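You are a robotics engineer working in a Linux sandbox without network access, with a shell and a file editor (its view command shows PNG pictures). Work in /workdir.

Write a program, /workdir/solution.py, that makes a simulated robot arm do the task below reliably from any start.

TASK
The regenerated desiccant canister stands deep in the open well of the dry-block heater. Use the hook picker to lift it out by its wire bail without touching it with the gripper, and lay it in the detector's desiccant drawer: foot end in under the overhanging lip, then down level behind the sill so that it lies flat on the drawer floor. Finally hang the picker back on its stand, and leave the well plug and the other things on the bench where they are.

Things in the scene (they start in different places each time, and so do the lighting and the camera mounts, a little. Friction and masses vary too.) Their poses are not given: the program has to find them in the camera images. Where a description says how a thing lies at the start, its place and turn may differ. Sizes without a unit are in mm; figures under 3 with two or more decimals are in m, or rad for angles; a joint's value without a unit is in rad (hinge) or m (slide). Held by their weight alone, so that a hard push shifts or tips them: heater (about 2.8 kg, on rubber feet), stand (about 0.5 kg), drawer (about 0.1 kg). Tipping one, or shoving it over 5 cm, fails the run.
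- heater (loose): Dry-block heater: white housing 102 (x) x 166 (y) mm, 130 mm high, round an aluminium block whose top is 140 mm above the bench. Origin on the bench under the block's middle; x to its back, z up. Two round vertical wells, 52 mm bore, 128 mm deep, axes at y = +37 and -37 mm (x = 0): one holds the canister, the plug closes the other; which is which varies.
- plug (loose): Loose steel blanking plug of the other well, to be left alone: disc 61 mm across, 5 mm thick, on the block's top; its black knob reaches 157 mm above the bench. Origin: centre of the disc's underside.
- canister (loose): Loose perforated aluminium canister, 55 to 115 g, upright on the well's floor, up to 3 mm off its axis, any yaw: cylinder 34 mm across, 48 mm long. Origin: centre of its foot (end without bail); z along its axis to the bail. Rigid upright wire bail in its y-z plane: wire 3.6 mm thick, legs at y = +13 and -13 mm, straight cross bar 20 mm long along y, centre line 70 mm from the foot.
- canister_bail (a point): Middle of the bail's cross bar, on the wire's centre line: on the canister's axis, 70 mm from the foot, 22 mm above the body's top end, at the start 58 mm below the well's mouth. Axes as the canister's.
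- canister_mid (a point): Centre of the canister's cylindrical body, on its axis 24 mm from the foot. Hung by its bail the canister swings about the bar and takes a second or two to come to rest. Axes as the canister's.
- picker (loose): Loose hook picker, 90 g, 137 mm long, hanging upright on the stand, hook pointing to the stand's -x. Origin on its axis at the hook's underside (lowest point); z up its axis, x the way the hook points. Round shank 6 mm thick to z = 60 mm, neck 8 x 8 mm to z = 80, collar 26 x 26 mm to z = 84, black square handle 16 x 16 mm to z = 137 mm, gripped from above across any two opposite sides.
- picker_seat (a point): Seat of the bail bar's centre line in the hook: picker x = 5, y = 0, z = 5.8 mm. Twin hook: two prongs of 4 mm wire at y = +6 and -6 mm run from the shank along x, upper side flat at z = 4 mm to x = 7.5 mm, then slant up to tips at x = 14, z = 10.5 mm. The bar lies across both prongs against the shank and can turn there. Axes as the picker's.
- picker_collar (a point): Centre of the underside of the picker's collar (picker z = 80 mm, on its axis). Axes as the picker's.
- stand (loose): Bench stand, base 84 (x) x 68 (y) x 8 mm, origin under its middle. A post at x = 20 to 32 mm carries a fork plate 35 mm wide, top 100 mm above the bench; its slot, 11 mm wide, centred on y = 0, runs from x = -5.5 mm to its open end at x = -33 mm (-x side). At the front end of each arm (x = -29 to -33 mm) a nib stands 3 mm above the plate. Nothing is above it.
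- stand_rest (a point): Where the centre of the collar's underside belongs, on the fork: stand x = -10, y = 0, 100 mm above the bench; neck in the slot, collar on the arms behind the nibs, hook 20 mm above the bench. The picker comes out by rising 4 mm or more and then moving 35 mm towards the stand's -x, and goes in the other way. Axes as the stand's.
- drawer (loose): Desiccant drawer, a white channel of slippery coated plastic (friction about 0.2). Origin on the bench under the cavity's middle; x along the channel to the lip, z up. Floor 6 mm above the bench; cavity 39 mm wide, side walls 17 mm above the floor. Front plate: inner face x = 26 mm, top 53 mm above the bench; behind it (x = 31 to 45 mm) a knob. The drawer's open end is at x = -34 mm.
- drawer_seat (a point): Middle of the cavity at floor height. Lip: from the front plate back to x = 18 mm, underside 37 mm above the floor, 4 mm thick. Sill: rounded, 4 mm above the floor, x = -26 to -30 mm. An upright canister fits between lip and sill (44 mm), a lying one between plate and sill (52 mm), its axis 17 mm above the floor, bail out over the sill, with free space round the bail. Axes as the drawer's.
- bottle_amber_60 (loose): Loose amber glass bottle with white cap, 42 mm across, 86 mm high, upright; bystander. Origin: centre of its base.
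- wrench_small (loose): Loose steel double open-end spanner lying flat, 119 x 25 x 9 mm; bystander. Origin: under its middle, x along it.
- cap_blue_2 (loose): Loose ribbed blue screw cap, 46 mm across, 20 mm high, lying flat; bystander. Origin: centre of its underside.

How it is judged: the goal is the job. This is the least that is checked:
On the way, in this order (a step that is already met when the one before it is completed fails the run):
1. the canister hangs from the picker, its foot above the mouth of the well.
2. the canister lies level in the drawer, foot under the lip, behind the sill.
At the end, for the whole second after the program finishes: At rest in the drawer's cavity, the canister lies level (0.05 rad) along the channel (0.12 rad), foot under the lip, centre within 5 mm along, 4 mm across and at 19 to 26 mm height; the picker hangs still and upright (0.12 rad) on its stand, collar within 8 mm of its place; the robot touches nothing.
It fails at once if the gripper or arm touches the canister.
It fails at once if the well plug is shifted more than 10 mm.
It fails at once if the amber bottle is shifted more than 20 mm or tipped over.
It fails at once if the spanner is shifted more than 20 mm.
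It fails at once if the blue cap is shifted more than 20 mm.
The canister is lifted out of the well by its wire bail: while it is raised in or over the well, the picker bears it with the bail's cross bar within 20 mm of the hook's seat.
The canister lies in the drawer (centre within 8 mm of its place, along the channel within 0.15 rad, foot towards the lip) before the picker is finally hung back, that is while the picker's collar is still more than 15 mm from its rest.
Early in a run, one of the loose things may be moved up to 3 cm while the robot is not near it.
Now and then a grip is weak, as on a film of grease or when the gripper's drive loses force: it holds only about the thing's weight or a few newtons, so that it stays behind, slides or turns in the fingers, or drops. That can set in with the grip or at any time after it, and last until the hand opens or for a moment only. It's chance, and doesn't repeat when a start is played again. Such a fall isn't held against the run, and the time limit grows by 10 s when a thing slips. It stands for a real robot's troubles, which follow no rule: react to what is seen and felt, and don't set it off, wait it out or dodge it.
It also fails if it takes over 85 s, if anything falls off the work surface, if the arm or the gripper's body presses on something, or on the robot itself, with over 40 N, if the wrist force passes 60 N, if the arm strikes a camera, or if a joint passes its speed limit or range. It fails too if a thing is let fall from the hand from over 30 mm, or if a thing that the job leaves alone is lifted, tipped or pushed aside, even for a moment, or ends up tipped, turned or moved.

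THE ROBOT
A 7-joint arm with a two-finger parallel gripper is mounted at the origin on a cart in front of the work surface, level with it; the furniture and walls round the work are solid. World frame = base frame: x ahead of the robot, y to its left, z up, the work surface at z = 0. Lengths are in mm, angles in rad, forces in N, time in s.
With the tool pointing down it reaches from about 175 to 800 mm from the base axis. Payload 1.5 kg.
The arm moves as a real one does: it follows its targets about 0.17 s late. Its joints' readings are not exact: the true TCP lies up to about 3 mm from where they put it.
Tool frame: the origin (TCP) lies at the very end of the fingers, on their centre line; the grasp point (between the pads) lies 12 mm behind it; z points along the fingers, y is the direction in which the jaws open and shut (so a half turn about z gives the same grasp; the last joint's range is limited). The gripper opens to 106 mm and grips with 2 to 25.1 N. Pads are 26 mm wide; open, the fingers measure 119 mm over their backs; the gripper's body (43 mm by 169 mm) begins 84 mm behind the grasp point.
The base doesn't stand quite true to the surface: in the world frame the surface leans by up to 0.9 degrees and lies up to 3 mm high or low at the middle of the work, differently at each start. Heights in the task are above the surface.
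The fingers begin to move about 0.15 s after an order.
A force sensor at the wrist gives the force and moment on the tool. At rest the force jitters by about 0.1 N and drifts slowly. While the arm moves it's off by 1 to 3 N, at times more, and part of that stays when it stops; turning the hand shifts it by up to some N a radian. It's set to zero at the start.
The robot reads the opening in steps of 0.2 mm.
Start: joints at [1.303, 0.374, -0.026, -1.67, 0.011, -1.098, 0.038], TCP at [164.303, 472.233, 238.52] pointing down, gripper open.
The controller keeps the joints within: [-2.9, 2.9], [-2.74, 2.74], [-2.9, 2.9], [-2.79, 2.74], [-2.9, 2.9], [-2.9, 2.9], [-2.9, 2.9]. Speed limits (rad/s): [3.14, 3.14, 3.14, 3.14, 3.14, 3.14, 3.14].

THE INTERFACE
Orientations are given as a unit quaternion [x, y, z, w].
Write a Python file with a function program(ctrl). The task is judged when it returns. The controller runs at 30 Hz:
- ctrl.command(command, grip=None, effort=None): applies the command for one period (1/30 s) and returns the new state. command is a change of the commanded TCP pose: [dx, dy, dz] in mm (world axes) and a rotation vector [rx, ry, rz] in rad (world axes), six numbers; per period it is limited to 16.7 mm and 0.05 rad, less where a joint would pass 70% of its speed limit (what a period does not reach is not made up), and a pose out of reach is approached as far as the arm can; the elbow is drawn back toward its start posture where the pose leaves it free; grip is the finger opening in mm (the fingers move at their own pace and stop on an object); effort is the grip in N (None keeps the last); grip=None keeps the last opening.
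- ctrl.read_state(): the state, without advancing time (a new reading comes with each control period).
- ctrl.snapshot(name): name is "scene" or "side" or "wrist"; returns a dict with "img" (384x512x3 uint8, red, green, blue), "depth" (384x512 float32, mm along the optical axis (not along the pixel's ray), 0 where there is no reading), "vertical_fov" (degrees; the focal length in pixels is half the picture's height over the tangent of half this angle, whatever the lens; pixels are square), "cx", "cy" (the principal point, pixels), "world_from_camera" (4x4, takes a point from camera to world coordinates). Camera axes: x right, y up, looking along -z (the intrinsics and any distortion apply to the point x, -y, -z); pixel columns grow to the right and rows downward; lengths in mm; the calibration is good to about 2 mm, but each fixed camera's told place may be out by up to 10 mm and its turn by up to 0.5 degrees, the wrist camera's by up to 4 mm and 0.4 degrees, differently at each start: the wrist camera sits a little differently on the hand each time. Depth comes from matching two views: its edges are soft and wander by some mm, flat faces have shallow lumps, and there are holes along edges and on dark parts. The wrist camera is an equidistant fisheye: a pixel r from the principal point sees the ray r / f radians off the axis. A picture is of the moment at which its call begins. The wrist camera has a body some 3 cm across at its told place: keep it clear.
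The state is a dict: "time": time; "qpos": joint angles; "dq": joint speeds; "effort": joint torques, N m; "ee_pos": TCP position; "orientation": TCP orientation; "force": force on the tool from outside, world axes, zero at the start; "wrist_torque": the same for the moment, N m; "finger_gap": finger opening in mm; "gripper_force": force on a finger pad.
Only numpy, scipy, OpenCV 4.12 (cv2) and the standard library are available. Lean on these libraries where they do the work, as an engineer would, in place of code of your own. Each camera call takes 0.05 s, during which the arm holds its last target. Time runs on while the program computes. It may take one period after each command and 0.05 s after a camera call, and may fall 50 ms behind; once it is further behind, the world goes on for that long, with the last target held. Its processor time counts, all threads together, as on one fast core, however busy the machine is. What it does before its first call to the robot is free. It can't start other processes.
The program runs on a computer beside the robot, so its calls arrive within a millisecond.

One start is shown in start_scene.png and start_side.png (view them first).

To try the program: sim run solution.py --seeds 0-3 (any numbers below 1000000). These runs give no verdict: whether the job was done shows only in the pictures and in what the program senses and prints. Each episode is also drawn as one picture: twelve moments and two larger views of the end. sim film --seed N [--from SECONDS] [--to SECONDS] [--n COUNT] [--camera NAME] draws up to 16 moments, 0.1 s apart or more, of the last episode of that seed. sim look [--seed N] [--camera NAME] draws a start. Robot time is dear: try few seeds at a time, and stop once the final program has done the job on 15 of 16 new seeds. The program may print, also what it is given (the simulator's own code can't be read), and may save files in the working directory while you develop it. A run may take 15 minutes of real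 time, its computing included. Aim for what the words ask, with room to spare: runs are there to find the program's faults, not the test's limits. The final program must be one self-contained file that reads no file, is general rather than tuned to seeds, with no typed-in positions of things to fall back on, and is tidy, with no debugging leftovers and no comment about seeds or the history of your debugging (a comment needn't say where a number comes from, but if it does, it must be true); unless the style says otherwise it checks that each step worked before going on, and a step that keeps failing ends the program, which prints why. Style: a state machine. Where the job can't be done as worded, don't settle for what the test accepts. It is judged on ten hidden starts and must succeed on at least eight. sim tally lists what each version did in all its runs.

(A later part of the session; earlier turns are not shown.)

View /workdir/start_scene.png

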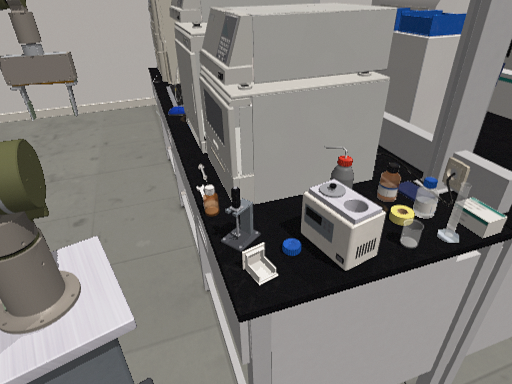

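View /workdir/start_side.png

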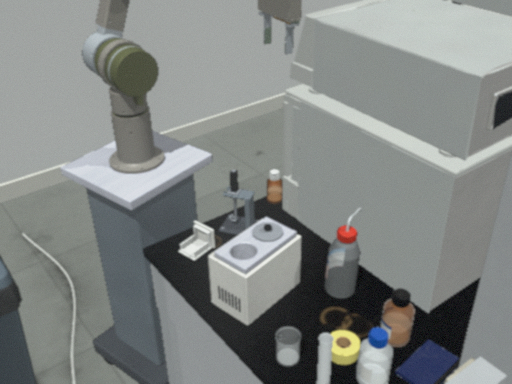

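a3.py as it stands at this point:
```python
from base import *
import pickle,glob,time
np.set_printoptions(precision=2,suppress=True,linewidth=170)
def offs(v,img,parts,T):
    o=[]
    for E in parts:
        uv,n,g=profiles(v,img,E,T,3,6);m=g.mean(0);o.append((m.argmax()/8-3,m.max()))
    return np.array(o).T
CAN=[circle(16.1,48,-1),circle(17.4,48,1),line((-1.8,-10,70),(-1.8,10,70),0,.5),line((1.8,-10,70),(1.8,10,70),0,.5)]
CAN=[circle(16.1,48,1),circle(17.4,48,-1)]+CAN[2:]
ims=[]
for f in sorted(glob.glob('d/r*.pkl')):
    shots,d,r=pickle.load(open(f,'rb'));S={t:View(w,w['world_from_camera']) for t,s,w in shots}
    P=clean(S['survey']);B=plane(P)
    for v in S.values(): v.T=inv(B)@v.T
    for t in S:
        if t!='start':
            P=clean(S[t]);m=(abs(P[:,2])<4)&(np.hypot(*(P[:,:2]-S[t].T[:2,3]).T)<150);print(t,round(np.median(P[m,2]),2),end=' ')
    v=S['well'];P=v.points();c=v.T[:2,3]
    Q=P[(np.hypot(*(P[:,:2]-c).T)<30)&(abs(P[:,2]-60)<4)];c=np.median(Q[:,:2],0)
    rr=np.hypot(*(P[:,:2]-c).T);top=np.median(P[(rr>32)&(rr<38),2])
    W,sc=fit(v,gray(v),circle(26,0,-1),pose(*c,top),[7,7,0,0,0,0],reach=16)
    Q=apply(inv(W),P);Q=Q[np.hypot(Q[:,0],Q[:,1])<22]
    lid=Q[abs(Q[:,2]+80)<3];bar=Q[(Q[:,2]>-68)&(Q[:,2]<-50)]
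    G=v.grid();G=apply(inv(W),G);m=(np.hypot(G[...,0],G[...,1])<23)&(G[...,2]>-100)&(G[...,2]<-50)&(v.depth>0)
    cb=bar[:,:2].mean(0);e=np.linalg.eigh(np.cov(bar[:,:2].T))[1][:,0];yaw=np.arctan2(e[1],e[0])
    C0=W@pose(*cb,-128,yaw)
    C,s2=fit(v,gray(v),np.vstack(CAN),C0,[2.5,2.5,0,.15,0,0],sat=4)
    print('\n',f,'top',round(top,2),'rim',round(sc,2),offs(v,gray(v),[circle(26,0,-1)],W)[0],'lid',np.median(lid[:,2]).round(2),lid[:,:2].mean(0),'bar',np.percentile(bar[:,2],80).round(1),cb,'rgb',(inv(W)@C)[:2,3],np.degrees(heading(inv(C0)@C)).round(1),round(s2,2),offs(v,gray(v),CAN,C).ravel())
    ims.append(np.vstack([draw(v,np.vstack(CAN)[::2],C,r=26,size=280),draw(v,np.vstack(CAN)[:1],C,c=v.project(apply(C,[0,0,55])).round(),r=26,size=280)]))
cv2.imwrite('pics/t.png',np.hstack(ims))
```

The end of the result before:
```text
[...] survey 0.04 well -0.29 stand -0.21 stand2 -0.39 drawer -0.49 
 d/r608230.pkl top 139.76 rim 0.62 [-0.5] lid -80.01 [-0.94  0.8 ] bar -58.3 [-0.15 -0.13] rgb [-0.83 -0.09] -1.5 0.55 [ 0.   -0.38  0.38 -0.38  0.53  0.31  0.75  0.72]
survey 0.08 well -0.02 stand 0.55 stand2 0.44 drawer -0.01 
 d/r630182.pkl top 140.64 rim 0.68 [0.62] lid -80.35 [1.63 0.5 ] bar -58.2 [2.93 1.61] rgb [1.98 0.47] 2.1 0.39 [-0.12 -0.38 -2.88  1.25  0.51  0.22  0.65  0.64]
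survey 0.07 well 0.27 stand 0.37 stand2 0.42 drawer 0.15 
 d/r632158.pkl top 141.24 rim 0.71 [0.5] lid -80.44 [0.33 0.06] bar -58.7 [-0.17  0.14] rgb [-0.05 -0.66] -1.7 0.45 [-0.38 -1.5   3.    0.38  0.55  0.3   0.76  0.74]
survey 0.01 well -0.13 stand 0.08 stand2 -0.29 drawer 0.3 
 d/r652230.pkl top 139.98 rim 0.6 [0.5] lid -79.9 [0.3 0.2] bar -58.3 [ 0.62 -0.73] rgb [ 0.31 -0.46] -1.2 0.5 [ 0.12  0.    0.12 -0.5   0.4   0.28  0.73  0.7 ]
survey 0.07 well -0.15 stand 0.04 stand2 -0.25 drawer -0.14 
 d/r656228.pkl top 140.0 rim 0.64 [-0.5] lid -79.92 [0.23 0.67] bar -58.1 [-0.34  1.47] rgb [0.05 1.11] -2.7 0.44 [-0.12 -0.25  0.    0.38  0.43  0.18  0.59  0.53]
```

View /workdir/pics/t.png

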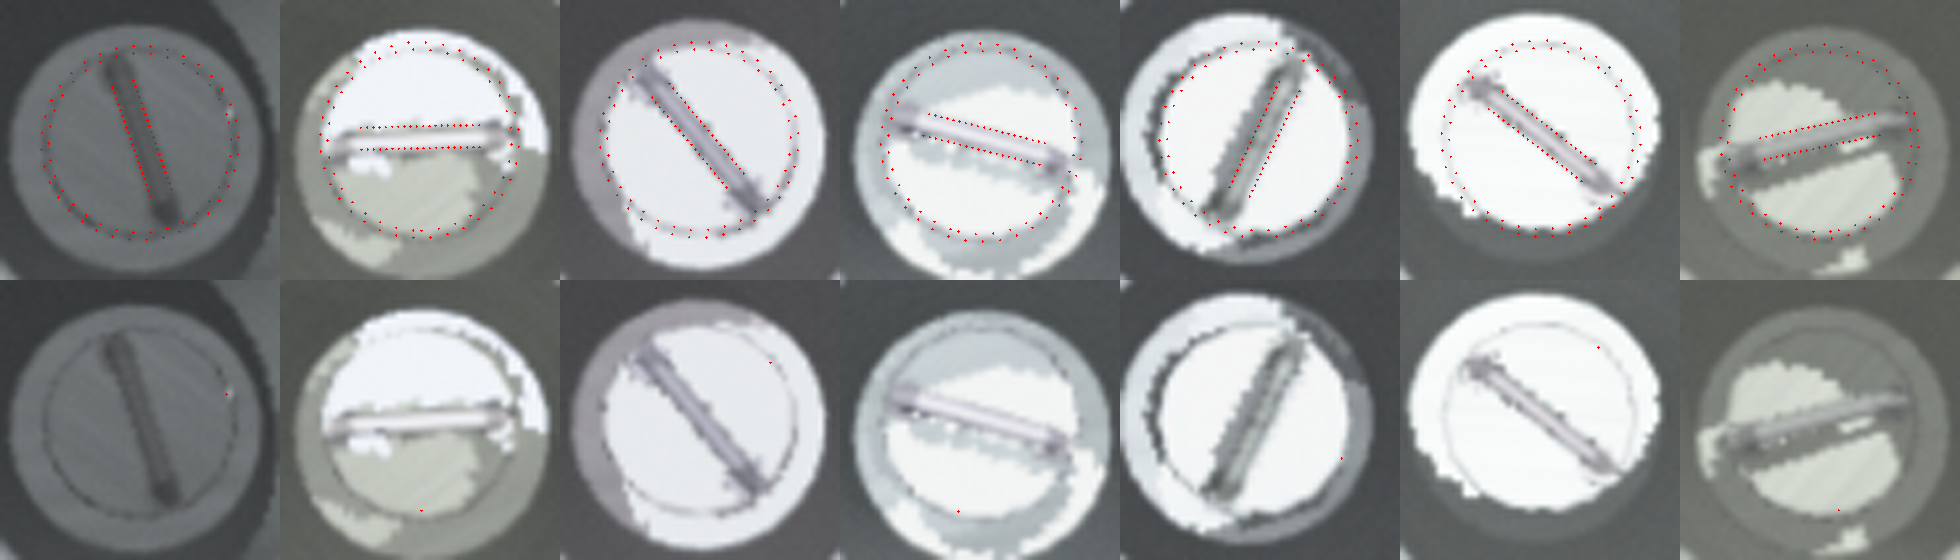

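```bash
cd /workdir; cat > solution.py <<'E'
"""Lift the desiccant canister out of the heater with the hook picker and lay it in the drawer.

Lengths are in mm, angles in rad. Poses are 4x4 matrices in the bench frame: the robot's
base frame, levelled to the work surface as the wrist camera sees it. Things are found in
height maps made from depth, and then located exactly on their edges in the colour picture.
"""
import itertools

import cv2
import numpy as np
from numpy.linalg import inv, norm
from scipy import ndimage
from scipy.spatial import cKDTree
from scipy.spatial.transform import Rotation

RATE = 30.0
WRIST_RANGE = 2.7        # how far the hand may be turned from its middle position
CLEAR_HEIGHT = 175.0     # above the heater, the stand and the picker on it
ROOMY = 25.0             # clearance from the furniture that needs no improving
GRIP_FORCE = 25.0
GRIP_HEIGHT = 90.0       # of the fingertips, on the picker's axis
OPEN_GAP = 44.0
MAX_TRIES = 4

BLOCK_TOP, BORE_RADIUS, WELL_DEPTH = 140.0, 26.0, 128.0
CAN_RADIUS, CAN_LENGTH, BAIL_HEIGHT, WIRE_RADIUS = 17.0, 48.0, 70.0, 1.8
SEAT_X, SEAT_Z, HOOK_REACH, HANDLE_TOP = 5.0, 5.8, 16.0, 138.0
FLOOR, PLATE_X, SILL_X, SILL_RADIUS = 6.0, 26.0, -28.0, 2.0
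FORK_RISE = 40.0         # the picker passes the fork this high, with its thin shank in the slot
DRAG_LEAN = 0.28         # the picker leans back so that its hook holds the bar while dragging


class StepFailed(Exception):
    """A step did not work; `then` names the state to go on with (None ends the run)."""

    def __init__(self, why, then=None):
        super().__init__(why)
        self.then = then


class Bumped(Exception):
    """The wrist felt more force than the move allows."""


class GripLost(Exception):
    """The picker is no longer between the fingers."""


# ---------------------------------------------------------------- geometry

def pose(x=0.0, y=0.0, z=0.0, yaw=0.0, pitch=0.0, roll=0.0):
    T = np.eye(4)
    T[:3, :3] = Rotation.from_euler("ZYX", [yaw, pitch, roll]).as_matrix()
    T[:3, 3] = x, y, z
    return T


def apply(T, points):
    return np.asarray(points, float) @ T[:3, :3].T + T[:3, 3]


def heading(T):
    return np.arctan2(T[1, 0], T[0, 0])


def wrap(angle):
    return (angle + np.pi) % (2 * np.pi) - np.pi


def azimuth(T):
    return np.arctan2(T[1, 3], T[0, 3])


def wrist_turn(T):
    return wrap(heading(T) - azimuth(T))


def at_height(T, z):
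    return pose(z=z - T[2, 3]) @ T


def apart(A, B):
    return norm(A[:2, 3] - B[:2, 3])


DOWN = pose(roll=np.pi)
SEAT = pose(SEAT_X, 0, SEAT_Z)
REST = pose(-10, 0, 20, np.pi)      # the picker in the stand's frame


def to_coords(T):
    """Position and angles of a hand pose, with a yaw that does not cross the wrist's stop."""
    _, pitch, roll = Rotation.from_matrix((T @ DOWN)[:3, :3]).as_euler("ZYX")
    return np.r_[T[:3, 3], azimuth(T) + wrist_turn(T), pitch, roll]


def from_coords(q):
    return pose(*q) @ DOWN


def ease(u):
    u = np.clip(u, 0.0, 1.0)
    return u - np.sin(2 * np.pi * u) / (2 * np.pi)


def bar_over_foot(edge_x, tilt):
    """Bail bar (x, z) in the drawer, for a canister tilted on the foot's edge at edge_x."""
    c, s = np.cos(tilt), np.sin(tilt)
    return edge_x + CAN_RADIUS * c - BAIL_HEIGHT * s, FLOOR + CAN_RADIUS * s + BAIL_HEIGHT * c


def bar_against_sill(tilt):
    return bar_over_foot(SILL_X + SILL_RADIUS * (1 + np.sin(tilt)) / np.cos(tilt), tilt)


def bar_against_plate(tilt):
    return bar_over_foot(PLATE_X - 2 * CAN_RADIUS * np.cos(tilt), tilt)


# ---------------------------------------------------------------- shapes of things
# An edge model has rows (point, direction, sign). The sign is +1 where the side to the left
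# of the edge is brighter, -1 where it is darker, and 0 where it may be either.

def line(a, b, sign=0, step=1.5):
    a, b = np.array(a, float), np.array(b, float)
    n = max(2, int(norm(b - a) / step))
    points = a + (b - a) * ((np.arange(n) + 0.5) / n)[:, None]
    return np.c_[points, np.tile((b - a) / norm(b - a), (n, 1)), np.full(n, sign)]


def outline(corners, sign=0, step=1.5):
    return np.vstack([line(a, b, sign, step) for a, b in zip(corners, corners[1:])])


def square(half, z, sign):
    return outline([(x * half, y * half, z) for x, y in ((1, 1), (-1, 1), (-1, -1), (1, -1), (1, 1))], sign)


def circle(radius, z, sign, step=1.5):
    a = np.linspace(0, 2 * np.pi, int(2 * np.pi * radius / step), endpoint=False)
    o = np.zeros_like(a)
    return np.c_[radius * np.cos(a), radius * np.sin(a), z + o, -np.sin(a), np.cos(a), o, sign + o]


def mirrored(edges):
    """The edges together with their mirror image in the x-z plane."""
    return np.vstack([edges, edges * [1, -1, 1, 1, -1, 1, -1]])


def pad_edges(gap):
    face, back, half, tip, root = gap / 2, gap / 2 + 2.2, 12.4, -1.5, -52.7
    return mirrored(np.vstack([outline([(-half, back, root), (half, back, root), (half, back, tip)], 1),
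                               outline([(half, face, tip), (-half, face, tip), (-half, face, root)], 1)]))


RIM_EDGES = circle(BORE_RADIUS, 0, -1)
CANISTER_EDGES = np.vstack([circle(16.1, CAN_LENGTH, 1), circle(17.4, CAN_LENGTH, -1),
                            line((-WIRE_RADIUS, -10, BAIL_HEIGHT), (-WIRE_RADIUS, 10, BAIL_HEIGHT), 0, 0.5),
                            line((WIRE_RADIUS, -10, BAIL_HEIGHT), (WIRE_RADIUS, 10, BAIL_HEIGHT), 0, 0.5)])
HANGING_EDGES = np.vstack([mirrored(line((0, 17, 48), (0, 17, 2), 0, 1.0)),
                           circle(17, CAN_LENGTH, 0)[12:-12]])
STAND_EDGES = mirrored(np.vstack([outline([(-33, -17.3, 100), (34.3, -17.3, 100), (34.3, 0, 100)], 1),
                                  line((-33, -6, 103), (-33, -17, 103), 1)]))
PICKER_TOP_EDGES = np.vstack([square(7.7, 136, -1), circle(5.3, HANDLE_TOP, 1, 0.7), square(12.8, 84, 0)])
HELD_EDGES = np.vstack([circle(5.3, HANDLE_TOP, 1, 0.7),
                        mirrored(np.vstack([outline([(-13, 0, 84), (-13, -13, 84), (-3, -13, 84)], 0, 0.7),
                                            line((0, -3, 5), (0, -3, 35), 0, 1.5),
                                            outline([(-2, 0, 2), (-2, -7, 2)], 0, 0.4),
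                                            line((0, -8, 2), (7, -8, 2), 0, 0.7)]))])
DRAWER_EDGES = mirrored(np.vstack([line((-32, -24.7, 23), (14, -24.7, 23), 1),
                                   line((-34, 0, FLOOR), (-34, -19, FLOOR), 1, 0.7),
                                   line((26, -30, 53), (31, -30, 53), 1, 0.7),
                                   line((31, -29, 53), (31, -8, 53), 1)]))

# Height models: level patches (x0, x1, y0, y1, z). The search starts from the first patch.
HEATER_PATCHES = [(-8, 8, -4, 4, 140), (-44, -30, -76, 76, 135), (30, 44, -76, 76, 135),
                  (-44, 44, -76, -68, 133), (-44, 44, 68, 76, 133), (-44, 44, -3, 3, 140),
                  (-80, -70, -76, 76, 0), (70, 80, -76, 76, 0), (-44, 44, -112, -102, 0)]
STAND_PATCHES = [(8, 31, -14, 14, 100), (8, 31, -14, 14, 100), (-31, -20, 9, 15, 102),
                 (-31, -20, -15, -9, 102), (-38, 38, 23, 31, 8), (-38, 38, -31, -23, 8),
                 (39, 46, -17, 17, 6), (-46, -38, -17, 17, 6)]
HANDLE_PATCH = [(-14, -6, -4, 4, 157)]
DRAWER_PATCHES = [(21, 28, -3, 3, 49), (21, 29, -21, 21, 49), (-24, 12, -14, 14, 6),
                  (-30, 12, 21.5, 22.5, 21), (-30, 12, -22.5, -21.5, 21), (-30, 12, 29, 35, 0),
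                  (-30, 12, -35, -29, 0), (36, 44, 12, 25, 0), (36, 44, -25, -12, 0)]

# The gripper's body, the camera and the wrist as spheres (x, y, z, radius) in the tool frame.
HAND_SPHERES = np.array([(x, y, z, 12) for x in (-11, 11) for y in np.linspace(-74, 74, 7)
                         for z in (-106, -135, -160)] + [(75, -6, -152, 20)]
                        + [(0, 0, z, 48) for z in (-200, -250, -300)] + [(0, 0, -370, 70)])


# ---------------------------------------------------------------- perception

class View:
    """One picture with its camera's pose."""

    def __init__(self, shot, camera, fisheye):
        self.img, self.depth, self.camera = shot["img"], shot["depth"], camera
        self.focal = self.depth.shape[0] / 2 / np.tan(np.radians(shot["vertical_fov"]) / 2)
        self.centre = np.array([shot["cx"], shot["cy"]])
        self.fisheye = fisheye

    def points(self, rows=None, steps=False):
        """Depth points; those smeared across a step in depth are left out unless asked for."""
        depth = self.depth[:rows]
        valid = depth > 0
        if not steps:
            kernel = np.ones((3, 3), np.uint8)
            valid &= cv2.dilate(depth, kernel) - cv2.erode(np.where(valid, depth, 1e5), kernel) < 0.05 * depth
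        v, u = np.nonzero(valid)
        x, y = (u - self.centre[0]) / self.focal, (v - self.centre[1]) / self.focal
        if self.fisheye:
            r = np.hypot(x, y) + 1e-9
            x, y = np.array([x, y]) * (np.tan(r) / r)
        return apply(self.camera, np.c_[x, -y, -np.ones_like(x)] * depth[valid][:, None])

    def project(self, points):
        """Pixels of points in the fisheye picture."""
        p = apply(inv(self.camera), points) * [1, -1, -1]
        r = np.hypot(p[..., 0], p[..., 1]) + 1e-9
        return self.centre + p[..., :2] * (self.focal * np.arctan2(r, p[..., 2]) / r)[..., None]

    def brightness(self):
        return cv2.GaussianBlur(16 * np.sqrt(cv2.cvtColor(self.img, cv2.COLOR_RGB2GRAY), dtype=np.float32),
                                (0, 0), 0.6)

    def greenness(self):
        rgb = self.img.astype(np.float32) + 5
        return cv2.GaussianBlur(200 * np.log(rgb[..., 1] / rgb[..., 2]), (0, 0), 0.7)

    def edge_strength(self, image, edges, T, reach, sub):
        """Pixel and normal of each model point, and the edge strength (0 to 1) along the normal."""
        points = apply(T, edges[:, :3])
        pixels = self.project(points)
        tangent = self.project(points + 0.1 * edges[:, 3:6] @ T[:3, :3].T) - pixels
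        normal = np.c_[tangent[:, 1], -tangent[:, 0]] / norm(tangent, axis=1)[:, None]
        along = np.arange((2 * reach + 1) * sub + 1) / sub - reach - 0.5
        samples = (pixels[:, None] + along[:, None] * normal[:, None]).astype(np.float32)
        values = cv2.remap(image, samples, None, cv2.INTER_CUBIC, borderMode=cv2.BORDER_REPLICATE)
        slope, sign = values[:, sub:] - values[:, :-sub], edges[:, 6:]
        slope = np.where(sign == 0, abs(slope), np.maximum(slope * sign, 0))
        return pixels, normal, slope / (6 + ndimage.maximum_filter1d(slope, 3 * sub + 1, axis=1))

    def fit(self, edges, T, image=None, reach=14, sub=8, **span):
        """Lay an edge model on the picture by a shrinking grid search; returns pose and score.

        `span` names the coordinates of pose() that are free, and how far each may change."""
        image = self.brightness() if image is None else image
        names, width = list(span), np.array(list(span.values()), float)
        count = 11 if len(names) < 4 else 7
        grid = np.array(list(itertools.product(np.linspace(-1, 1, count), repeat=len(names))))
        while True:
            pixels, normal, strength = self.edge_strength(image, edges, T, reach, sub)
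            shift = np.array([((self.project(apply(T @ pose(**{name: 1e-3}), edges[:, :3])) - pixels)
                               * normal).sum(1) for name in names]) * width[:, None] * 1e3 * sub
            blur = np.median(norm(shift, axis=0)) / (count - 1)
            strength = ndimage.gaussian_filter1d(strength, max(blur, 0.5), axis=1)
            index = np.clip(grid @ shift + reach * sub + 0.5, 0, strength.shape[1] - 1).astype(int)
            scores = strength.ravel()[index + np.arange(len(edges)) * strength.shape[1]].mean(1)
            T = T @ pose(**dict(zip(names, grid[scores.argmax()] * width)))
            if blur < 0.5:
                return T, scores.max()
            width *= 3 / (count - 1)


class HeightMap:
    """The highest depth point in each cell of the area in front of the robot."""
    ORIGIN, SIZE, UNSEEN = np.array([0.0, -800.0]), np.array([900.0, 1600.0]), -99.0

    def __init__(self, points, cell):
        self.cell, self.shape = cell, (self.SIZE / cell).astype(int)
        index = ((points[:, :2] - self.ORIGIN) / cell).astype(int)
        keep = ((index > 1) & (index < self.shape - 2)).all(1) & (abs(points[:, 2] - 75) < 100)
        z = np.full(self.shape, self.UNSEEN, np.float32)
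        np.maximum.at(z, tuple(index[keep].T), points[keep, 2].astype(np.float32))
        self.z = np.where(z > self.UNSEEN, z, cv2.dilate(z, np.ones((3, 3), np.uint8)))

    def at(self, xy):
        index = np.clip(((xy - self.ORIGIN) / self.cell).astype(int), 0, self.shape - 1)
        return self.z[index[..., 0], index[..., 1]]

    def best_match(self, model, tolerance, places, yaws):
        matches = []
        for yaw in yaws:
            z = self.at(places[:, None] + apply(pose(yaw=yaw), model)[:, :2])
            agreement = np.clip(2 - 2 * abs(z - model[:, 2]) / tolerance, -1, 1)
            scores = np.where(z > self.UNSEEN, agreement, 0).mean(1)
            matches.append((scores.max(), *places[scores.argmax()], yaw))
        return max(matches)

    def find(self, patches, tolerance, near=None):
        """Pose and score (1 is perfect) of a height model, anywhere or near an earlier pose."""
        steps = np.linspace(0, 1, 4)
        model = np.array([(x0 + (x1 - x0) * a, y0 + (y1 - y0) * b, z)
                          for x0, x1, y0, y1, z in patches for a in steps for b in steps])
        anchor = model[:16].mean(0)
        model[:, :2] -= anchor[:2]
        if near is None:
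            level = cv2.erode((abs(self.z - anchor[2]) < tolerance).astype(np.uint8), np.ones((2, 2), np.uint8))
            places = (2 * np.argwhere(level[::2, ::2]) + 0.5) * self.cell + self.ORIGIN
            yaws = np.radians(np.arange(0, 360, 12))
        else:
            places = apply(near, anchor)[:2] + np.mgrid[-44:45:4, -44:45:4].reshape(2, -1).T
            yaws = heading(near) + np.radians(np.arange(-24, 25, 8))
        if not len(places):
            return np.eye(4), 0.0
        _, x, y, yaw = self.best_match(model[::3], tolerance, places, yaws)
        places = (x, y) + np.mgrid[-5:6, -5:6].reshape(2, -1).T * self.cell / 2
        score, x, y, yaw = self.best_match(model, tolerance, places, yaw + np.radians(np.arange(-12, 13, 2)))
        return pose(x, y, 0, yaw) @ pose(*-anchor[:2]), score


def bench_plane(points):
    """Pose of the work surface in the frame of the points."""
    reach = np.hypot(points[:, 0], points[:, 1])
    points = points[(abs(points[:, 2]) < 25) & (reach > 300) & (reach < 800)][::5]
    if len(points) < 200:
        raise StepFailed("the work surface is not in view")
    A = np.c_[points[:, :2], np.ones(len(points))]
    c = np.array([0, 0, np.median(points[:, 2])])
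    for tolerance in (10, 6, 3, 2, 1.5):
        near = abs(A @ c - points[:, 2]) < tolerance
        c = np.linalg.lstsq(A[near], points[near, 2], rcond=None)[0]
    return pose(z=c[2], pitch=-np.arctan(c[0]), roll=np.arctan(c[1]))


def in_box(points, T, x, y, z):
    """The points that lie within the given ranges of frame T, in that frame."""
    p = apply(inv(T), points)
    low, high = np.array([x, y, z]).T
    return p[((p > low) & (p < high)).all(1)]


def levelled(points, T, x, y, z):
    """T, raised or lowered so that the level face seen in the ranges x, y lies at height z."""
    face = in_box(points, T, x, y, (z - 6, z + 6))
    return T @ pose(z=np.median(face[:, 2]) - z) if len(face) > 20 else T


def tall_things(points, cell=10.0):
    """One point for each well-filled cell above the height of the things worked on."""
    points = points[(points[:, 2] > CLEAR_HEIGHT) & (points[:, 2] < 750) & (abs(points[:, :2]) < 950).all(1)]
    cells = np.floor(points / cell).astype(int) @ [1, 1000, 1000000]
    _, first, count = np.unique(cells, return_index=True, return_counts=True)
    return points[first[count > 3]]


# ---------------------------------------------------------------- the robot

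class Arm:
    """Smooth, force-guarded moves of the hand in the bench frame, and its camera."""

    def __init__(self, ctrl):
        self.ctrl = ctrl
        self.state = ctrl.read_state()
        self.bench = np.eye(4)
        self.target = self.hand()
        self.camera_error = np.eye(4)
        self.obstacles = None
        self.holding = False

    def hand(self):
        T = pose(*self.state["ee_pos"])
        T[:3, :3] = Rotation.from_quat(self.state["orientation"]).as_matrix()
        return inv(self.bench) @ T

    def level_to(self, plane):
        self.bench = self.bench @ plane
        self.target = inv(plane) @ self.target

    def look(self):
        self.state = self.ctrl.read_state()
        shot, hand = self.ctrl.snapshot("wrist"), self.hand()
        told = inv(self.bench) @ shot["world_from_camera"]
        return View(shot, hand @ inv(self.camera_error) @ inv(hand) @ told, fisheye=True)

    def step(self, T, grip=None):
        old, new = self.bench @ self.target, self.bench @ T
        turn = Rotation.from_matrix(new[:3, :3] @ old[:3, :3].T).as_rotvec()
        self.state = self.ctrl.command(np.r_[new[:3, 3] - old[:3, 3], turn], grip=grip, effort=GRIP_FORCE)
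        self.target = T
        if self.holding and self.state["finger_gap"] < 10:
            raise GripLost

    def wait(self, seconds):
        for _ in range(round(seconds * RATE)):
            self.step(self.target)

    def settle(self, trim=True):
        """Wait until the arm is still; in free space, take up its standing error as well."""
        self.wait(0.3)
        recent = []
        for _ in range(20):
            self.step(self.target)
            recent = recent[-3:] + [self.state["ee_pos"]]
            if len(recent) == 4 and np.ptp(recent, axis=0).max() < 0.25:
                break
        if trim:
            self.target = self.hand()

    def set_fingers(self, gap):
        """Open or shut the fingers and wait until they stop."""
        self.step(self.target, gap)
        self.wait(0.25)
        for _ in range(30):
            before = self.state["finger_gap"]
            self.wait(0.1)
            if abs(self.state["finger_gap"] - before) < 0.25:
                break

    def follow(self, path, duration, limit):
        """Follow path(t); on meeting more than `limit` newtons, go back a little and raise Bumped."""
        unloaded, trail, strikes = self.state["force"], [self.target], 0
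        for k in range(int(np.ceil(duration * RATE))):
            self.step(path(min((k + 1) / RATE, duration)))
            trail.append(self.target)
            strikes = strikes + 1 if norm(self.state["force"] - unloaded) > limit else 0
            if strikes == 2:
                for T in trail[::-2][:7]:
                    self.step(T)
                raise Bumped

    def move(self, *goals, speed=250.0, accel=900.0, limit=14.0, bow=np.zeros(6)):
        """Move through the goals with rounded corners; `bow` bends the longest level stretch."""
        coords = np.array([to_coords(T) for T in (self.target, *goals)])
        legs = np.diff(coords, axis=0)
        bows = np.outer(np.arange(len(legs)) == norm(legs[:, :2], axis=1).argmax(), bow)
        length, turn = norm(legs[:, :3], axis=1) + norm(bows, axis=1), norm(legs[:, 3:], axis=1)
        times = np.max([length / speed, np.sqrt(2 * np.pi * length / accel), turn / 0.72,
                        np.sqrt(turn), np.full(len(legs), 0.1)], axis=0)
        starts = np.r_[0, np.cumsum(times[:-1] - 0.3 * np.minimum(times[:-1], times[1:]))]

        def path(t):
            done = ease((t - starts) / times)
            return from_coords(coords[0] + done @ legs + np.sin(np.pi * done) @ bows)

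        self.follow(path, starts[-1] + times[-1], limit)

    def clearance(self, *hands):
        """Least distance from the hand to the furniture, over some hand poses."""
        centres = np.vstack([apply(T, HAND_SPHERES[:, :3]) for T in hands])
        distance = self.obstacles.query(centres, distance_upper_bound=110)[0].reshape(len(hands), -1)
        return min((distance - HAND_SPHERES[:, 3]).min(), ROOMY)

    def room(self, *hands):
        """Clearance of the hand poses, or minus infinity if the wrist cannot turn that far."""
        return self.clearance(*hands) if max(abs(wrist_turn(T)) for T in hands) < WRIST_RANGE else -np.inf

    def roomiest(self, hands):
        return max(hands, key=self.room)

    def travel(self, goal, height, **pace):
        """Go to the goal by way of at least this height, bowing the path round the furniture."""
        if self.room(goal) < 0:
            raise StepFailed("there is no room for the hand at %s" % goal[:3, 3].round())
        start = at_height(self.target, max(height, self.target[2, 3]))
        end = at_height(goal, max(height, goal[2, 3]))
        a, b = to_coords(start), to_coords(end)
        bows = [np.zeros(6)] + [np.r_[r * np.cos(t), r * np.sin(t), 0, 0, 0, 0] for r in (40, 90, 150)
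                                for t in azimuth(goal) + np.pi + np.array([0, 0.8, -0.8, 1.6, -1.6])]
        enough, best = self.clearance(start, end) - 2, (-np.inf, None)
        for bow in bows:
            gap = self.clearance(*(from_coords(a + (b - a) * u + bow * np.sin(np.pi * u))
                                   for u in np.linspace(0.04, 0.96, 16)))
            best = max(best, (gap, bow), key=lambda option: option[0])
            if gap >= enough:
                break
        if best[0] < min(enough, 3):
            raise StepFailed("there is no free way to %s" % goal[:3, 3].round())
        self.move(start, end, goal, bow=best[1], **pace)
        self.settle()


# ---------------------------------------------------------------- the job

class Job:
    """The state machine. Each state is a method that returns the next state."""

    def __init__(self, ctrl):
        self.ctrl, self.arm = ctrl, Arm(ctrl)
        self.camera = None       # in the tool frame
        self.heater = self.stand = self.drawer = None
        self.well = None         # middle of the open well's mouth
        self.canister = None     # in the well's frame
        self.grip = None         # the hand in the picker's frame
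        self.side_shift = 0.0    # of the hanging canister, along the bar

    def run(self):
        state, tries = self.get_bearings, {}
        while state:
            try:
                self.say(state.__name__)
                state = state()
                continue
            except StepFailed as failure:
                why, then = str(failure), failure.then
            except Bumped:
                why, then = "the hand met something unexpected", None
            except GripLost:
                why, then = "the picker fell out of the hand", None
            tries[state] = tries.get(state, 0) + 1
            self.say(f"{state.__name__} failed: {why}")
            if then is None or tries[state] >= MAX_TRIES:
                self.say("giving up")
                return
            state = then
        self.say("done: the canister lies in the drawer and the picker hangs on its stand")

    def say(self, text):
        print(f"{self.arm.state['time']:5.1f} s  {text}")

    # ---- hand poses

    def camera_over(self, xy, height, yaw):
        hand = pose(*xy, height, yaw) @ DOWN
        return hand @ pose(-self.camera[0, 3], -self.camera[1, 3])

    def with_seat_at(self, T):
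        return T @ inv(SEAT) @ self.grip

    def in_drawer(self, x, z, lean=0.0):
        return self.with_seat_at(self.drawer @ pose(x, -self.side_shift, z, pitch=-lean))

    def safe_height(self, load=0.0):
        """Height of the hand at which it and whatever hangs from it pass over the things."""
        return CLEAR_HEIGHT + (self.grip[2, 3] if self.arm.holding else 0) + load

    # ---- measurements

    def locate_stand(self, view, then):
        points = view.points()
        stand, match = HeightMap(points, 2).find(STAND_PATCHES, 8, near=self.stand)
        stand = levelled(points, stand, (10, 28), (-11, 11), 100)
        stand, score = view.fit(STAND_EDGES, stand, x=5, y=5, yaw=0.12)
        dbg('stand', view, STAND_EDGES, stand, match, score, (inv(self.stand) @ stand)[:3, 3])
        if match < 0.4 or score < 0.3:
            raise StepFailed("the stand is not seen clearly", then)
        self.stand = stand

    def locate_drawer(self, view, then, search=True):
        points, drawer, match = view.points(), self.drawer, 1
        if search:
            drawer, match = HeightMap(points, 2).find(DRAWER_PATCHES, 6, near=self.drawer)
        around = in_box(points, drawer, (-70, 60), (-60, 60), (-5, 3))
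        if len(around) > 100:
            drawer = drawer @ pose(z=np.median(around[:, 2]))
        drawer, score = view.fit(DRAWER_EDGES, drawer, x=5, y=5, yaw=0.14)
        dbg('drawer', view, DRAWER_EDGES, drawer, match, score, (inv(self.drawer) @ drawer)[:3, 3])
        if match < 0.25 or score < 0.3:
            raise StepFailed("the drawer is not seen clearly", then)
        self.drawer = drawer

    def locate_well(self, view, then):
        """Find the open well's mouth near where it was; returns how far it has moved."""
        points = view.points()
        heights = HeightMap(points, 2)
        places = self.well[:2, 3] + np.mgrid[-40:41:2, -40:41:2].reshape(2, -1).T
        top = np.nan_to_num(abs(heights.at(places[:, None] + circle(31, 0, 0, 8)[:, :2]) - BLOCK_TOP) < 8)
        hole = heights.at(places[:, None] + circle(21, 0, 0, 6)[:, :2]) < BLOCK_TOP - 8
        match = top.mean(1) + hole.mean(1)
        guess = pose(*places[match > match.max() - 0.03].mean(0), BLOCK_TOP, heading(self.well))
        guess = levelled(points, guess, (-36, 36), (-36, 36), 0)
        well, score = view.fit(RIM_EDGES, guess, x=5, y=5)
        dbg('well', view, RIM_EDGES, well, match.max(), score, (inv(self.well) @ well)[:3, 3], (inv(guess) @ well)[:3, 3])
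        if match.max() < 1.4 or score < 0.3:
            raise StepFailed("the open well is not seen clearly", then)
        moved, self.well = apart(well, self.well), well
        return moved

    def check_grip(self, view):
        """Measure how the picker sits in the fingers; returns how far its hook has shifted."""
        hand = self.arm.hand()
        picker = hand @ inv(self.grip)
        top = in_box(view.points(), picker, (-3, 3), (-3, 3), (HANDLE_TOP - 40, HANDLE_TOP + 10))
        if len(top) < 8:
            raise GripLost
        picker = picker @ pose(z=np.median(top[:, 2]) - HANDLE_TOP)
        middle = pose(z=110)
        edges = HELD_EDGES - [0, 0, 110, 0, 0, 0, 0]
        picker, score = view.fit(edges, picker @ middle, x=3, y=1, pitch=0.04, roll=0.01)
        picker = picker @ inv(middle)
        shift = (self.grip @ inv(hand) @ picker)[:3, 3]
        dbg('held', view, HELD_EDGES, picker, len(top), score, shift)
        self.grip = inv(picker) @ hand
        return norm(shift)

    def hanging_canister(self, view):
        """Measure the canister on the hook; returns whether it is there."""
        seat = self.arm.hand() @ inv(self.grip) @ SEAT
        canister = pose(*seat[:3, 3], heading(seat)) @ pose(z=-BAIL_HEIGHT)
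        lid = in_box(view.points(), canister, (-17, 17), (-17, 17), (CAN_LENGTH - 4, CAN_LENGTH + 6))
        if len(lid) < 100:
            return False
        seen, score = view.fit(HANGING_EDGES, canister, x=3, y=4)
        self.side_shift = (inv(canister) @ seen)[1, 3]
        dbg('hang', view, HANGING_EDGES, seen, len(lid), np.median(lid, axis=0), score, (inv(canister) @ seen)[:3, 3])
        return True

    # ---- states

    def get_bearings(self):
        """Calibrate the wrist camera on the finger pads; find heater and furniture from afar."""
        arm = self.arm
        view, hand = arm.look(), arm.hand()
        pads, score = view.fit(pad_edges(arm.state["finger_gap"]), hand, view.greenness(), reach=18, x=6, y=6, z=6)
        dbg('pads', view, pad_edges(arm.state["finger_gap"]), pads, score, (inv(hand) @ pads)[:3, 3])
        if score < 0.35:
            raise StepFailed("the finger pads are not seen clearly", self.get_bearings)
        clouds = []
        for name in ("scene", "side"):
            shot = self.ctrl.snapshot(name)
            points = View(shot, shot["world_from_camera"], fisheye=False).points()
            clouds.append(apply(inv(bench_plane(points)), points))
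        points = np.vstack(clouds)
        self.heater, match = HeightMap(points, 4).find(HEATER_PATCHES, 15)
        dbg('heater', None, None, self.heater, match)
        if match < 0.5:
            raise StepFailed("the heater is not in view", self.get_bearings)
        arm.camera_error = inv(hand) @ pads
        self.camera = inv(pads) @ view.camera
        tall = tall_things(points)
        from_arm = tall[:, :2] - np.outer(np.clip(tall[:, :2] @ hand[:2, 3] / norm(hand[:2, 3]) ** 2, 0, 1), hand[:2, 3])
        arm.obstacles = cKDTree(tall[norm(from_arm, axis=1) > 160])
        arm.step(arm.target, OPEN_GAP)
        return self.survey

    def survey(self):
        """From above, level the frame to the bench and find the stand, the drawer and the well."""
        arm, yaw = self.arm, azimuth(self.heater)
        spots = [self.heater[:2, 3] + apply(pose(yaw=yaw), [x, y, 0])[:2] for x in (-70, -110) for y in (0, -40, 40)]
        arm.travel(arm.roomiest([self.camera_over(xy, 270, yaw) for xy in spots]), 235, speed=300)
        view = arm.look()
        plane = bench_plane(view.points())
        arm.level_to(plane)
        view.camera = inv(plane) @ view.camera
        heights = HeightMap(view.points(), 2)
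        self.heater, heater_match = heights.find(HEATER_PATCHES, 10, near=self.heater)
        self.stand, stand_match = heights.find(HANDLE_PATCH + STAND_PATCHES, 8)
        self.drawer, drawer_match = heights.find(DRAWER_PATCHES, 6)
        dbg('survey', None, None, self.heater, heater_match, stand_match, drawer_match)
        if min(heater_match, stand_match, drawer_match) < 0.4:
            raise StepFailed("heater, stand and drawer are not all in view", self.survey)
        wells = [self.heater @ pose(0, y, BLOCK_TOP) for y in (37, -37)]
        self.well = min(wells, key=lambda T: np.median(heights.at(T[:2, 3] + circle(15, 0, 0)[:, :2])))

        # The wrist camera places the furniture better than the fixed ones do. It sees only
        # the lower part of what is tall, which is therefore continued upwards.
        near = tall_things(view.points(rows=210))
        near = np.vstack([near] + [near[near[:, 2] > 270] + [0, 0, up] for up in (70, 140, 210)])
        far = arm.obstacles.data
        arm.obstacles = cKDTree(np.vstack([near, far[cKDTree(near[:, :2]).query(far[:, :2])[0] > 30]]))
        return self.inspect_well

    def inspect_well(self):
        """Look straight down the well and measure how the canister stands in it."""
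        arm = self.arm
        for _ in range(2):
            yaws = azimuth(self.well) + np.array([0, -0.4, 0.4, -0.9, 0.9, -1.5, 1.5])
            height = self.safe_height()
            arm.travel(arm.roomiest([self.camera_over(self.well[:2, 3], height, yaw) for yaw in yaws]), height)
            view = arm.look()
            if self.locate_well(view, self.inspect_well) < 9:
                break
        inside = in_box(view.points(steps=True), self.well, (-24, 24), (-24, 24), (-84, -50))
        inside = inside[norm(inside[:, :2], axis=1) < 22]
        lid, bar = inside[inside[:, 2] < -77], inside[inside[:, 2] > -68]
        if len(lid) < 150 or len(bar) < 15:
            raise StepFailed("no canister with a bail is seen in the well", self.inspect_well)
        across = np.linalg.eigh(np.cov(bar[:, :2].T))[1][:, 0]
        rough = pose(*lid[:, :2].mean(0), -WELL_DEPTH, np.arctan2(across[1], across[0]))
        fine, score = view.fit(CANISTER_EDGES, self.well @ rough, x=2, y=2, yaw=0.14)
        dbg('can', view, CANISTER_EDGES, fine, len(lid), len(bar), score, rough[:2, 3], (inv(self.well) @ fine)[:2, 3], heading(inv(self.well @ rough) @ fine))
        self.canister = inv(self.well) @ fine
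        self.canister[:2, 3] += 0.3 * (rough - self.canister)[:2, 3]
        return self.hook_bail if arm.holding else self.grasp_picker

    def grasp_picker(self):
        """Grip the handle with the camera behind the hook, and raise the picker off the fork."""
        arm = self.arm
        for _ in range(2):
            before = self.stand
            rest = self.stand @ REST
            views = [self.camera_over(apply(rest, [x, 0, 0])[:2], 180, heading(self.stand)) for x in (0, -20, 20)]
            arm.travel(arm.roomiest(views), CLEAR_HEIGHT)
            view = arm.look()
            self.locate_stand(view, self.grasp_picker)
            if apart(before, self.stand) < 10:
                break
        picker, score = view.fit(PICKER_TOP_EDGES, self.stand @ REST, x=6, y=3, yaw=0.1)
        dbg('picker', view, PICKER_TOP_EDGES, picker, score, (inv(self.stand) @ picker)[:3, 3], wrap(heading(inv(self.stand) @ picker) - np.pi))
        if score < 0.3:
            raise StepFailed("the picker is not seen on its stand", self.grasp_picker)
        self.grip = pose(z=GRIP_HEIGHT, pitch=np.pi)
        hand = picker @ self.grip
        if arm.room(hand) < 0:
            raise StepFailed("there is no room to grip the picker")
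        arm.move(at_height(hand, CLEAR_HEIGHT), hand, limit=8)
        arm.settle()
        arm.set_fingers(0)
        if abs(arm.state["finger_gap"] - 16) > 2:
            arm.set_fingers(OPEN_GAP)
            raise StepFailed("the fingers did not shut on the handle", self.grasp_picker)
        arm.holding = True
        arm.move(pose(z=FORK_RISE) @ hand, limit=8)
        arm.settle()
        self.check_grip(arm.look())
        return self.leave_stand

    def leave_stand(self):
        out = self.stand @ pose(-48, 0, 20 + FORK_RISE, np.pi) @ self.grip
        self.arm.move(out, at_height(out, self.safe_height()))
        return self.hook_bail

    def hook_approach(self):
        """The better of the bar's two sides: the bar's frame, and the seat's place behind it."""
        options = []
        for turn in (0, np.pi):
            bar = self.canister @ pose(z=BAIL_HEIGHT, yaw=turn)
            centre_x, centre_y = inv(bar)[:2, 3]
            to_wall = np.sqrt((BORE_RADIUS - 2) ** 2 - (6.5 + abs(centre_y)) ** 2) - centre_x
            play = to_wall - HOOK_REACH - WIRE_RADIUS
            behind = SEAT_X - HOOK_REACH - WIRE_RADIUS - min(0.45 * play, 3)
            bar = self.well @ bar
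            hands = [self.with_seat_at(bar @ pose(x, 0, z)) for x, z in ((behind, 90), (behind, -13), (0, -13), (0, 160))]
            detour = abs(to_coords(hands[0])[3] - to_coords(self.in_drawer(0, 0))[3]) \
                + abs(to_coords(hands[0])[3] - to_coords(self.arm.target)[3])
            options.append((min(self.arm.room(*hands), 12) + 2 * min(play, 6) - detour, behind, bar, play))
        dbg('options', None, None, None, [(round(o[0], 1), round(o[3], 1)) for o in options])
        _, behind, bar, _ = max(options, key=lambda option: option[0])
        return inv(self.well) @ bar, behind

    def hook_bail(self):
        """Lower the hook beside the bar, slide it under, and take the bar up in the seat."""
        arm = self.arm
        bar, behind = self.hook_approach()

        def hand(x, z):
            return self.with_seat_at(self.well @ bar @ pose(x, 0, z))

        above, below = 76.0, -12.7
        arm.travel(hand(behind, above + 10), self.safe_height())
        view = arm.look()
        self.check_grip(view)
        if self.locate_well(view, self.inspect_well) > 6:
            raise StepFailed("the heater has moved", self.inspect_well)
        try:
            arm.move(hand(behind, above), hand(behind, 14), limit=5)
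            arm.move(hand(behind, below), speed=35, limit=4)
            arm.wait(0.15)
            dbg('down', arm.look(), None, arm.hand() @ inv(self.grip))
            arm.move(hand(-0.5, below), speed=30, limit=4)
            arm.wait(0.15)
        except Bumped:
            arm.move(hand(behind, (inv(self.well @ bar) @ arm.target @ inv(self.grip) @ SEAT)[2, 3]), hand(behind, above))
            raise StepFailed("the hook met something in the well", self.inspect_well) from None
        arm.move(hand(-0.5, 6), speed=30, limit=6)
        return self.lift_canister

    def lift_canister(self):
        arm = self.arm
        arm.move(at_height(arm.target, self.safe_height(BAIL_HEIGHT - SEAT_Z)), accel=500, limit=8)
        arm.settle()
        view = arm.look()
        self.check_grip(view)
        if not self.hanging_canister(view):
            raise StepFailed("the canister is not on the hook", self.inspect_well)
        return self.carry_canister

    def carry_canister(self):
        """Bring the canister beside the drawer, measure the drawer, and come down over it."""
        arm = self.arm
        height = self.safe_height(BAIL_HEIGHT - SEAT_Z)
        views = [at_height(self.with_seat_at(self.drawer @ pose(x, y)), height) for x in (-10, -40) for y in (50, -50)]
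        arm.travel(arm.roomiest(views), height, speed=180, accel=400)
        self.locate_drawer(arm.look(), self.carry_canister)
        arm.travel(self.in_drawer(-5, 60 + BAIL_HEIGHT, DRAG_LEAN), height - 20, speed=180, accel=400)
        return self.stand_canister

    def stand_canister(self):
        """Set the canister upright on the drawer's floor, between lip and sill."""
        arm = self.arm
        view = arm.look()
        self.check_grip(view)
        if not self.hanging_canister(view):
            raise StepFailed("the canister has fallen off the hook")
        self.locate_drawer(view, self.carry_canister, search=False)
        arm.move(self.in_drawer(-5.5, 54 + BAIL_HEIGHT, DRAG_LEAN),
                 self.in_drawer(-5.5, FLOOR + BAIL_HEIGHT - 1, DRAG_LEAN), speed=50, accel=200, limit=6)
        arm.wait(0.2)
        dbg('stood', arm.look(), None, self.drawer @ pose(z=40))
        return self.lay_canister

    def lay_canister(self):
        """Tip the canister over the sill, push its foot under the lip, and let it down."""
        arm = self.arm
        tilts = np.radians(np.arange(0, 65, 4))
        slack = np.interp(tilts, np.radians([0, 35, 55]), [2.5, 2.5, 0])
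        leans = np.interp(tilts, np.radians([30, 60]), [DRAG_LEAN, 0])
        tip = [(-5.5, FLOOR + BAIL_HEIGHT - 1, DRAG_LEAN)]
        tip += [(x - s, z - s, lean) for (x, z), s, lean in zip(map(bar_against_sill, tilts), slack, leans)]
        self.sweep(tip, 3.0)
        dbg('tipped', None, None, None)
        push = [tip[-1], (*bar_over_foot(-10, np.radians(72)), 0), (*bar_over_foot(4, np.radians(77)), 0)]
        push += [(*bar_against_plate(tilt), 0) for tilt in np.radians([79, 82, 85, 88, 90])]
        self.sweep(push, 2.6)
        return self.unhook

    def sweep(self, waypoints, duration):
        """Lead the hook's seat through (x, z, lean) waypoints in the drawer's frame."""
        waypoints = np.array(waypoints)
        along = np.r_[0, np.cumsum(norm(np.diff(waypoints[:, :2], axis=0), axis=1))]

        def path(t):
            s = along[-1] * (1 - np.cos(np.pi * t / duration)) / 2
            return self.in_drawer(*(np.interp(s, along, column) for column in waypoints.T))

        self.arm.follow(path, duration, limit=8)

    def unhook(self):
        """Drop the hook below the bar, draw it back and raise it."""
        x, z = bar_against_plate(np.pi / 2)
        self.arm.move(self.in_drawer(x - 1.5, z - 11.5), speed=30, limit=8)
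        self.arm.wait(0.1)
        dbg('laid', self.arm.look(), None, self.drawer @ pose(z=20))
        self.arm.move(self.in_drawer(x - 17, z - 11.5), speed=30, limit=8)
        self.arm.wait(0.1)
        self.arm.move(self.in_drawer(x - 17, 70), limit=8)
        return self.check_canister

    def check_canister(self):
        """See that the canister lies level on the floor, its foot under the lip."""
        arm = self.arm
        views = [self.in_drawer(x, CLEAR_HEIGHT + SEAT_Z) for x in (20, 0, -20)]
        arm.travel(arm.roomiest(views), views[0][2, 3] - 40)
        view = arm.look()
        self.locate_drawer(view, self.check_canister, search=False)
        back = in_box(view.points(), self.drawer, (-17, 12), (-7, 7), (25, 70))
        if len(back) < 60:
            raise StepFailed("the canister is not seen in the drawer")
        axis = back[:, 2] - np.sqrt(CAN_RADIUS ** 2 - back[:, 1] ** 2)
        slope, height = np.polyfit(back[:, 0], axis, 1)
        dbg('lying', None, None, None, len(back), slope, height)
        if abs(slope) > 0.06 or height > FLOOR + CAN_RADIUS + 2:
            raise StepFailed("the canister does not lie flat")
        return self.hang_picker

    def hang_picker(self):
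        """Bring the shank into the fork's slot and let the collar down on the arms."""
        arm = self.arm

        def hand(x, z):
            return self.stand @ pose(x, 0, z, np.pi) @ self.grip

        arm.travel(hand(-55, 115), self.safe_height())
        view = arm.look()
        self.check_grip(view)
        self.locate_stand(view, self.hang_picker)
        arm.move(hand(-50, 115), hand(-50, 20 + FORK_RISE))
        arm.move(hand(-12, 20 + FORK_RISE), speed=50, limit=5)
        arm.wait(0.1)
        arm.move(hand(-12, 20.5), speed=40, limit=5)
        arm.settle(trim=False)
        arm.holding = False
        arm.set_fingers(OPEN_GAP)
        return self.check_picker

    def check_picker(self):
        arm = self.arm
        arm.travel(self.camera_over(apply(self.stand, [-10, 0, 0])[:2], 180, heading(self.stand)), CLEAR_HEIGHT)
        view = arm.look()
        self.locate_stand(view, self.check_picker)
        picker, score = view.fit(PICKER_TOP_EDGES, self.stand @ REST, x=6, y=3, yaw=0.1)
        dbg('picker', view, PICKER_TOP_EDGES, picker, score, (inv(self.stand) @ picker)[:3, 3], wrap(heading(inv(self.stand) @ picker) - np.pi))
        if score < 0.3:
            raise StepFailed("the picker does not hang in its place")
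        return None


def dbg(*args):
    pass


def program(ctrl):
    cv2.setNumThreads(1)
    Job(ctrl).run()
E
cat > dev.py <<'E'
import sys; sys.path.insert(0,'/workdir')
import numpy as np, pickle, os, time, traceback
import solution as S
np.set_printoptions(precision=2,suppress=True,linewidth=200)
class Rec:
    def __init__(s,c): s.c=c;s.log=[]
    def command(s,*a,**k):
        st=s.c.command(*a,**k);s.log.append(st);return st
    def read_state(s): return s.c.read_state()
    def snapshot(s,n): return s.c.snapshot(n)
def program(ctrl):
    r=Rec(ctrl);D=[]
    def dbg(tag,view,E,T,*a):
        t=r.log[-1]['time'] if r.log else 0
        D.append((tag,t,view,E,T,a))
        print('         ',tag,'' if T is None else (T[:3,3],round(float(np.degrees(S.heading(T))),1)),*[round(float(x),3) if isinstance(x,(float,np.floating)) else x for x in a])
    S.dbg=dbg
    S.cv2.setNumThreads(1)
    job=S.Job(r)
    try: job.run()
    except Exception: traceback.print_exc(file=sys.stdout)
    finally:
        h=[d for d in D if d[0]=='heater'][0][4];name='%d_%d'%(h[0,3],-h[1,3])
        print('saved',name)
        pickle.dump((D,r.log,job.arm.obstacles.data),open('/workdir/d/s%s.pkl'%name,'wb'))
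E
cat > show.py <<'E'
import sys,pickle,cv2,numpy as np,solution as S
def draw(v,E,T,size=300,tag=''):
    uv=v.project(S.apply(T,E[:,:3] if E is not None else np.zeros((1,3))))
    c=((uv.max(0)+uv.min(0))/2).round();r=int(np.ptp(uv,axis=0).max()/2+14) if E is not None else 55
    im=cv2.resize(cv2.getRectSubPix(v.img,(2*r+1,2*r+1),(float(c[0]),float(c[1])))[...,::-1],(size,size),interpolation=cv2.INTER_CUBIC)
    im=(255*(im/255)**.75).astype(np.uint8)
    if E is not None:
        for p in ((uv-c+r+.5)*size/(2*r+1)-.5)[::2]: cv2.circle(im,(int(round(p[0]*4)),int(round(p[1]*4))),2,(0,0,255),-1,shift=2)
    cv2.putText(im,tag,(3,12),0,.45,(0,255,255),1);return im
def sheet(ims,n):
    ims=ims+[ims[0]*0]*(-len(ims)%n)
    cv2.imwrite('pics/t.png',np.vstack([np.hstack(ims[i:i+n]) for i in range(0,len(ims),n)]))
if __name__=='__main__':
    tags=sys.argv[1].split(',');ims=[]
    for n in sys.argv[2:]:
        D,log,_=pickle.load(open(f'd/s{n}.pkl','rb'))
        ims+=[draw(v,E,T,tag='%s %.1f'%(tag,t)) for tag,t,v,E,T,a in D if v is not None and (tags==['all'] or tag in tags)]
    sheet(ims,6)
E
sim run dev.py --seeds 0
```

```text
seed 0: ran (49.43 s, 2.58 s of it while the program computed)
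  peaks (forces smoothed over 0.04 s; joint_speed as a share of its limit): {'wrist_N': 2.41, 'joint_speed': 0.5}
  printed:
      0.0 s  get_bearings
              pads (array([163.  , 467.51, 236.76]), 70.8) 0.648 [-1.45  1.28 -0.72]
              heater (array([ 620., -230.,    0.]), -16.0) 0.91
      0.3 s  survey
              survey (array([ 622., -230.,    0.]), -16.0) 0.51 0.721 0.802
      3.4 s  inspect_well
              well (array([ 619.78, -268.23,  138.35]), -16.0) 2.0 0.591 [ 8.41 -0.36 -1.65] [-0.2   0.64  0.  ]
              can (array([ 619.68, -269.09,   10.35]), -153.2) 746 140 0.455 [-0.06 -0.56] [ 0.14 -0.86] 0.045
      5.3 s  grasp_picker
              stand (array([ 467.79, -256.91,   -0.95]), 29.8) 0.783 0.726 [-2.61 -0.98 -0.95]
              picker (array([ 459.18, -261.72,   19.05]), -150.7) 0.684 [-9.86  0.1  20.  ] -0.009
              held (array([ 456.66, -262.02,   56.72]), -150.7) 143 0.391 [ 2.07 -0.45 -1.56]
     12.2 s  leave_stand
     13.7 s  hook_bail
              options  [(np.float64(21.0), np.float64(5.6)), (np.float64(17.1), np.float64(4.7))]
              held (array([ 640.32, -258.47,  161.36]), -153.2) 156 0.511 [-2.74 -0.36  0.21]
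              well (array([ 620.29, -268.73,  138.93]), -16.0) 1.565 0.328 [ 0.62 -0.33  0.58] [-0.34 -0.61  0.  ]
              down (array([ 638.27, -260.27,   62.86]), -153.2)
     18.9 s  lift_canister
              held (array([ 625.  , -266.9 ,  236.75]), -153.2) 154 0.545 [-0.06  0.03 -2.14]
              hang (array([ 621.14, -269.19,  172.54]), -153.2) 450 [-7.22 -1.98 48.85] 0.542 [-0.53  0.31  0.  ]
     20.7 s  carry_canister
              drawer (array([ 411.53, -149.2 ,    1.75]), 86.1) 0.781 0.868 [-20.58  -4.11   1.75]
     27.0 s  stand_canister
              held (array([ 411.27, -157.02,  124.79]), 86.1) 154 0.619 [0.4  0.07 0.09]
              hang (array([ 412.6 , -153.96,   61.75]), 86.1) 638 [-6.35 -1.32 48.79] 0.654 [-0.05 -1.11  0.  ]
              drawer (array([ 412.56, -151.86,    0.25]), 86.7) 1 0.791 [-2.58 -1.21 -1.51]
              stood (array([ 412.56, -151.86,   40.25]), 86.7)
     29.0 s  lay_canister
              tipped 
     34.7 s  unhook
              laid (array([ 412.56, -151.86,   20.25]), 86.7)
     36.5 s  check_canister
              drawer (array([ 413.42, -150.82,    0.72]), 87.0) 1 0.84 [ 1.09 -0.79  0.48]
              lying  242 0.005 20.433
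     38.3 s  hang_picker
              held (array([ 419.82, -283.26,  113.74]), -150.2) 152 0.532 [-0.34  0.04 -0.08]
              stand (array([ 468.34, -256.18,   -0.6 ]), 29.7) 0.821 0.735 [0.84 0.36 0.35]
     46.3 s  check_picker
              stand (array([ 467.8 , -256.83,   -0.86]), 29.6) 0.747 0.732 [-0.79 -0.3  -0.26]
              picker (array([ 457.24, -263.07,   19.14]), -150.2) 0.705 [-12.26  -0.2   20.  ] 0.003
     48.0 s  done: the canister lies in the drawer and the picker hangs on its stand
    saved 620_230
seed 0 drawn, picture: /workdir/pics/film_19_0.png
1 run
```

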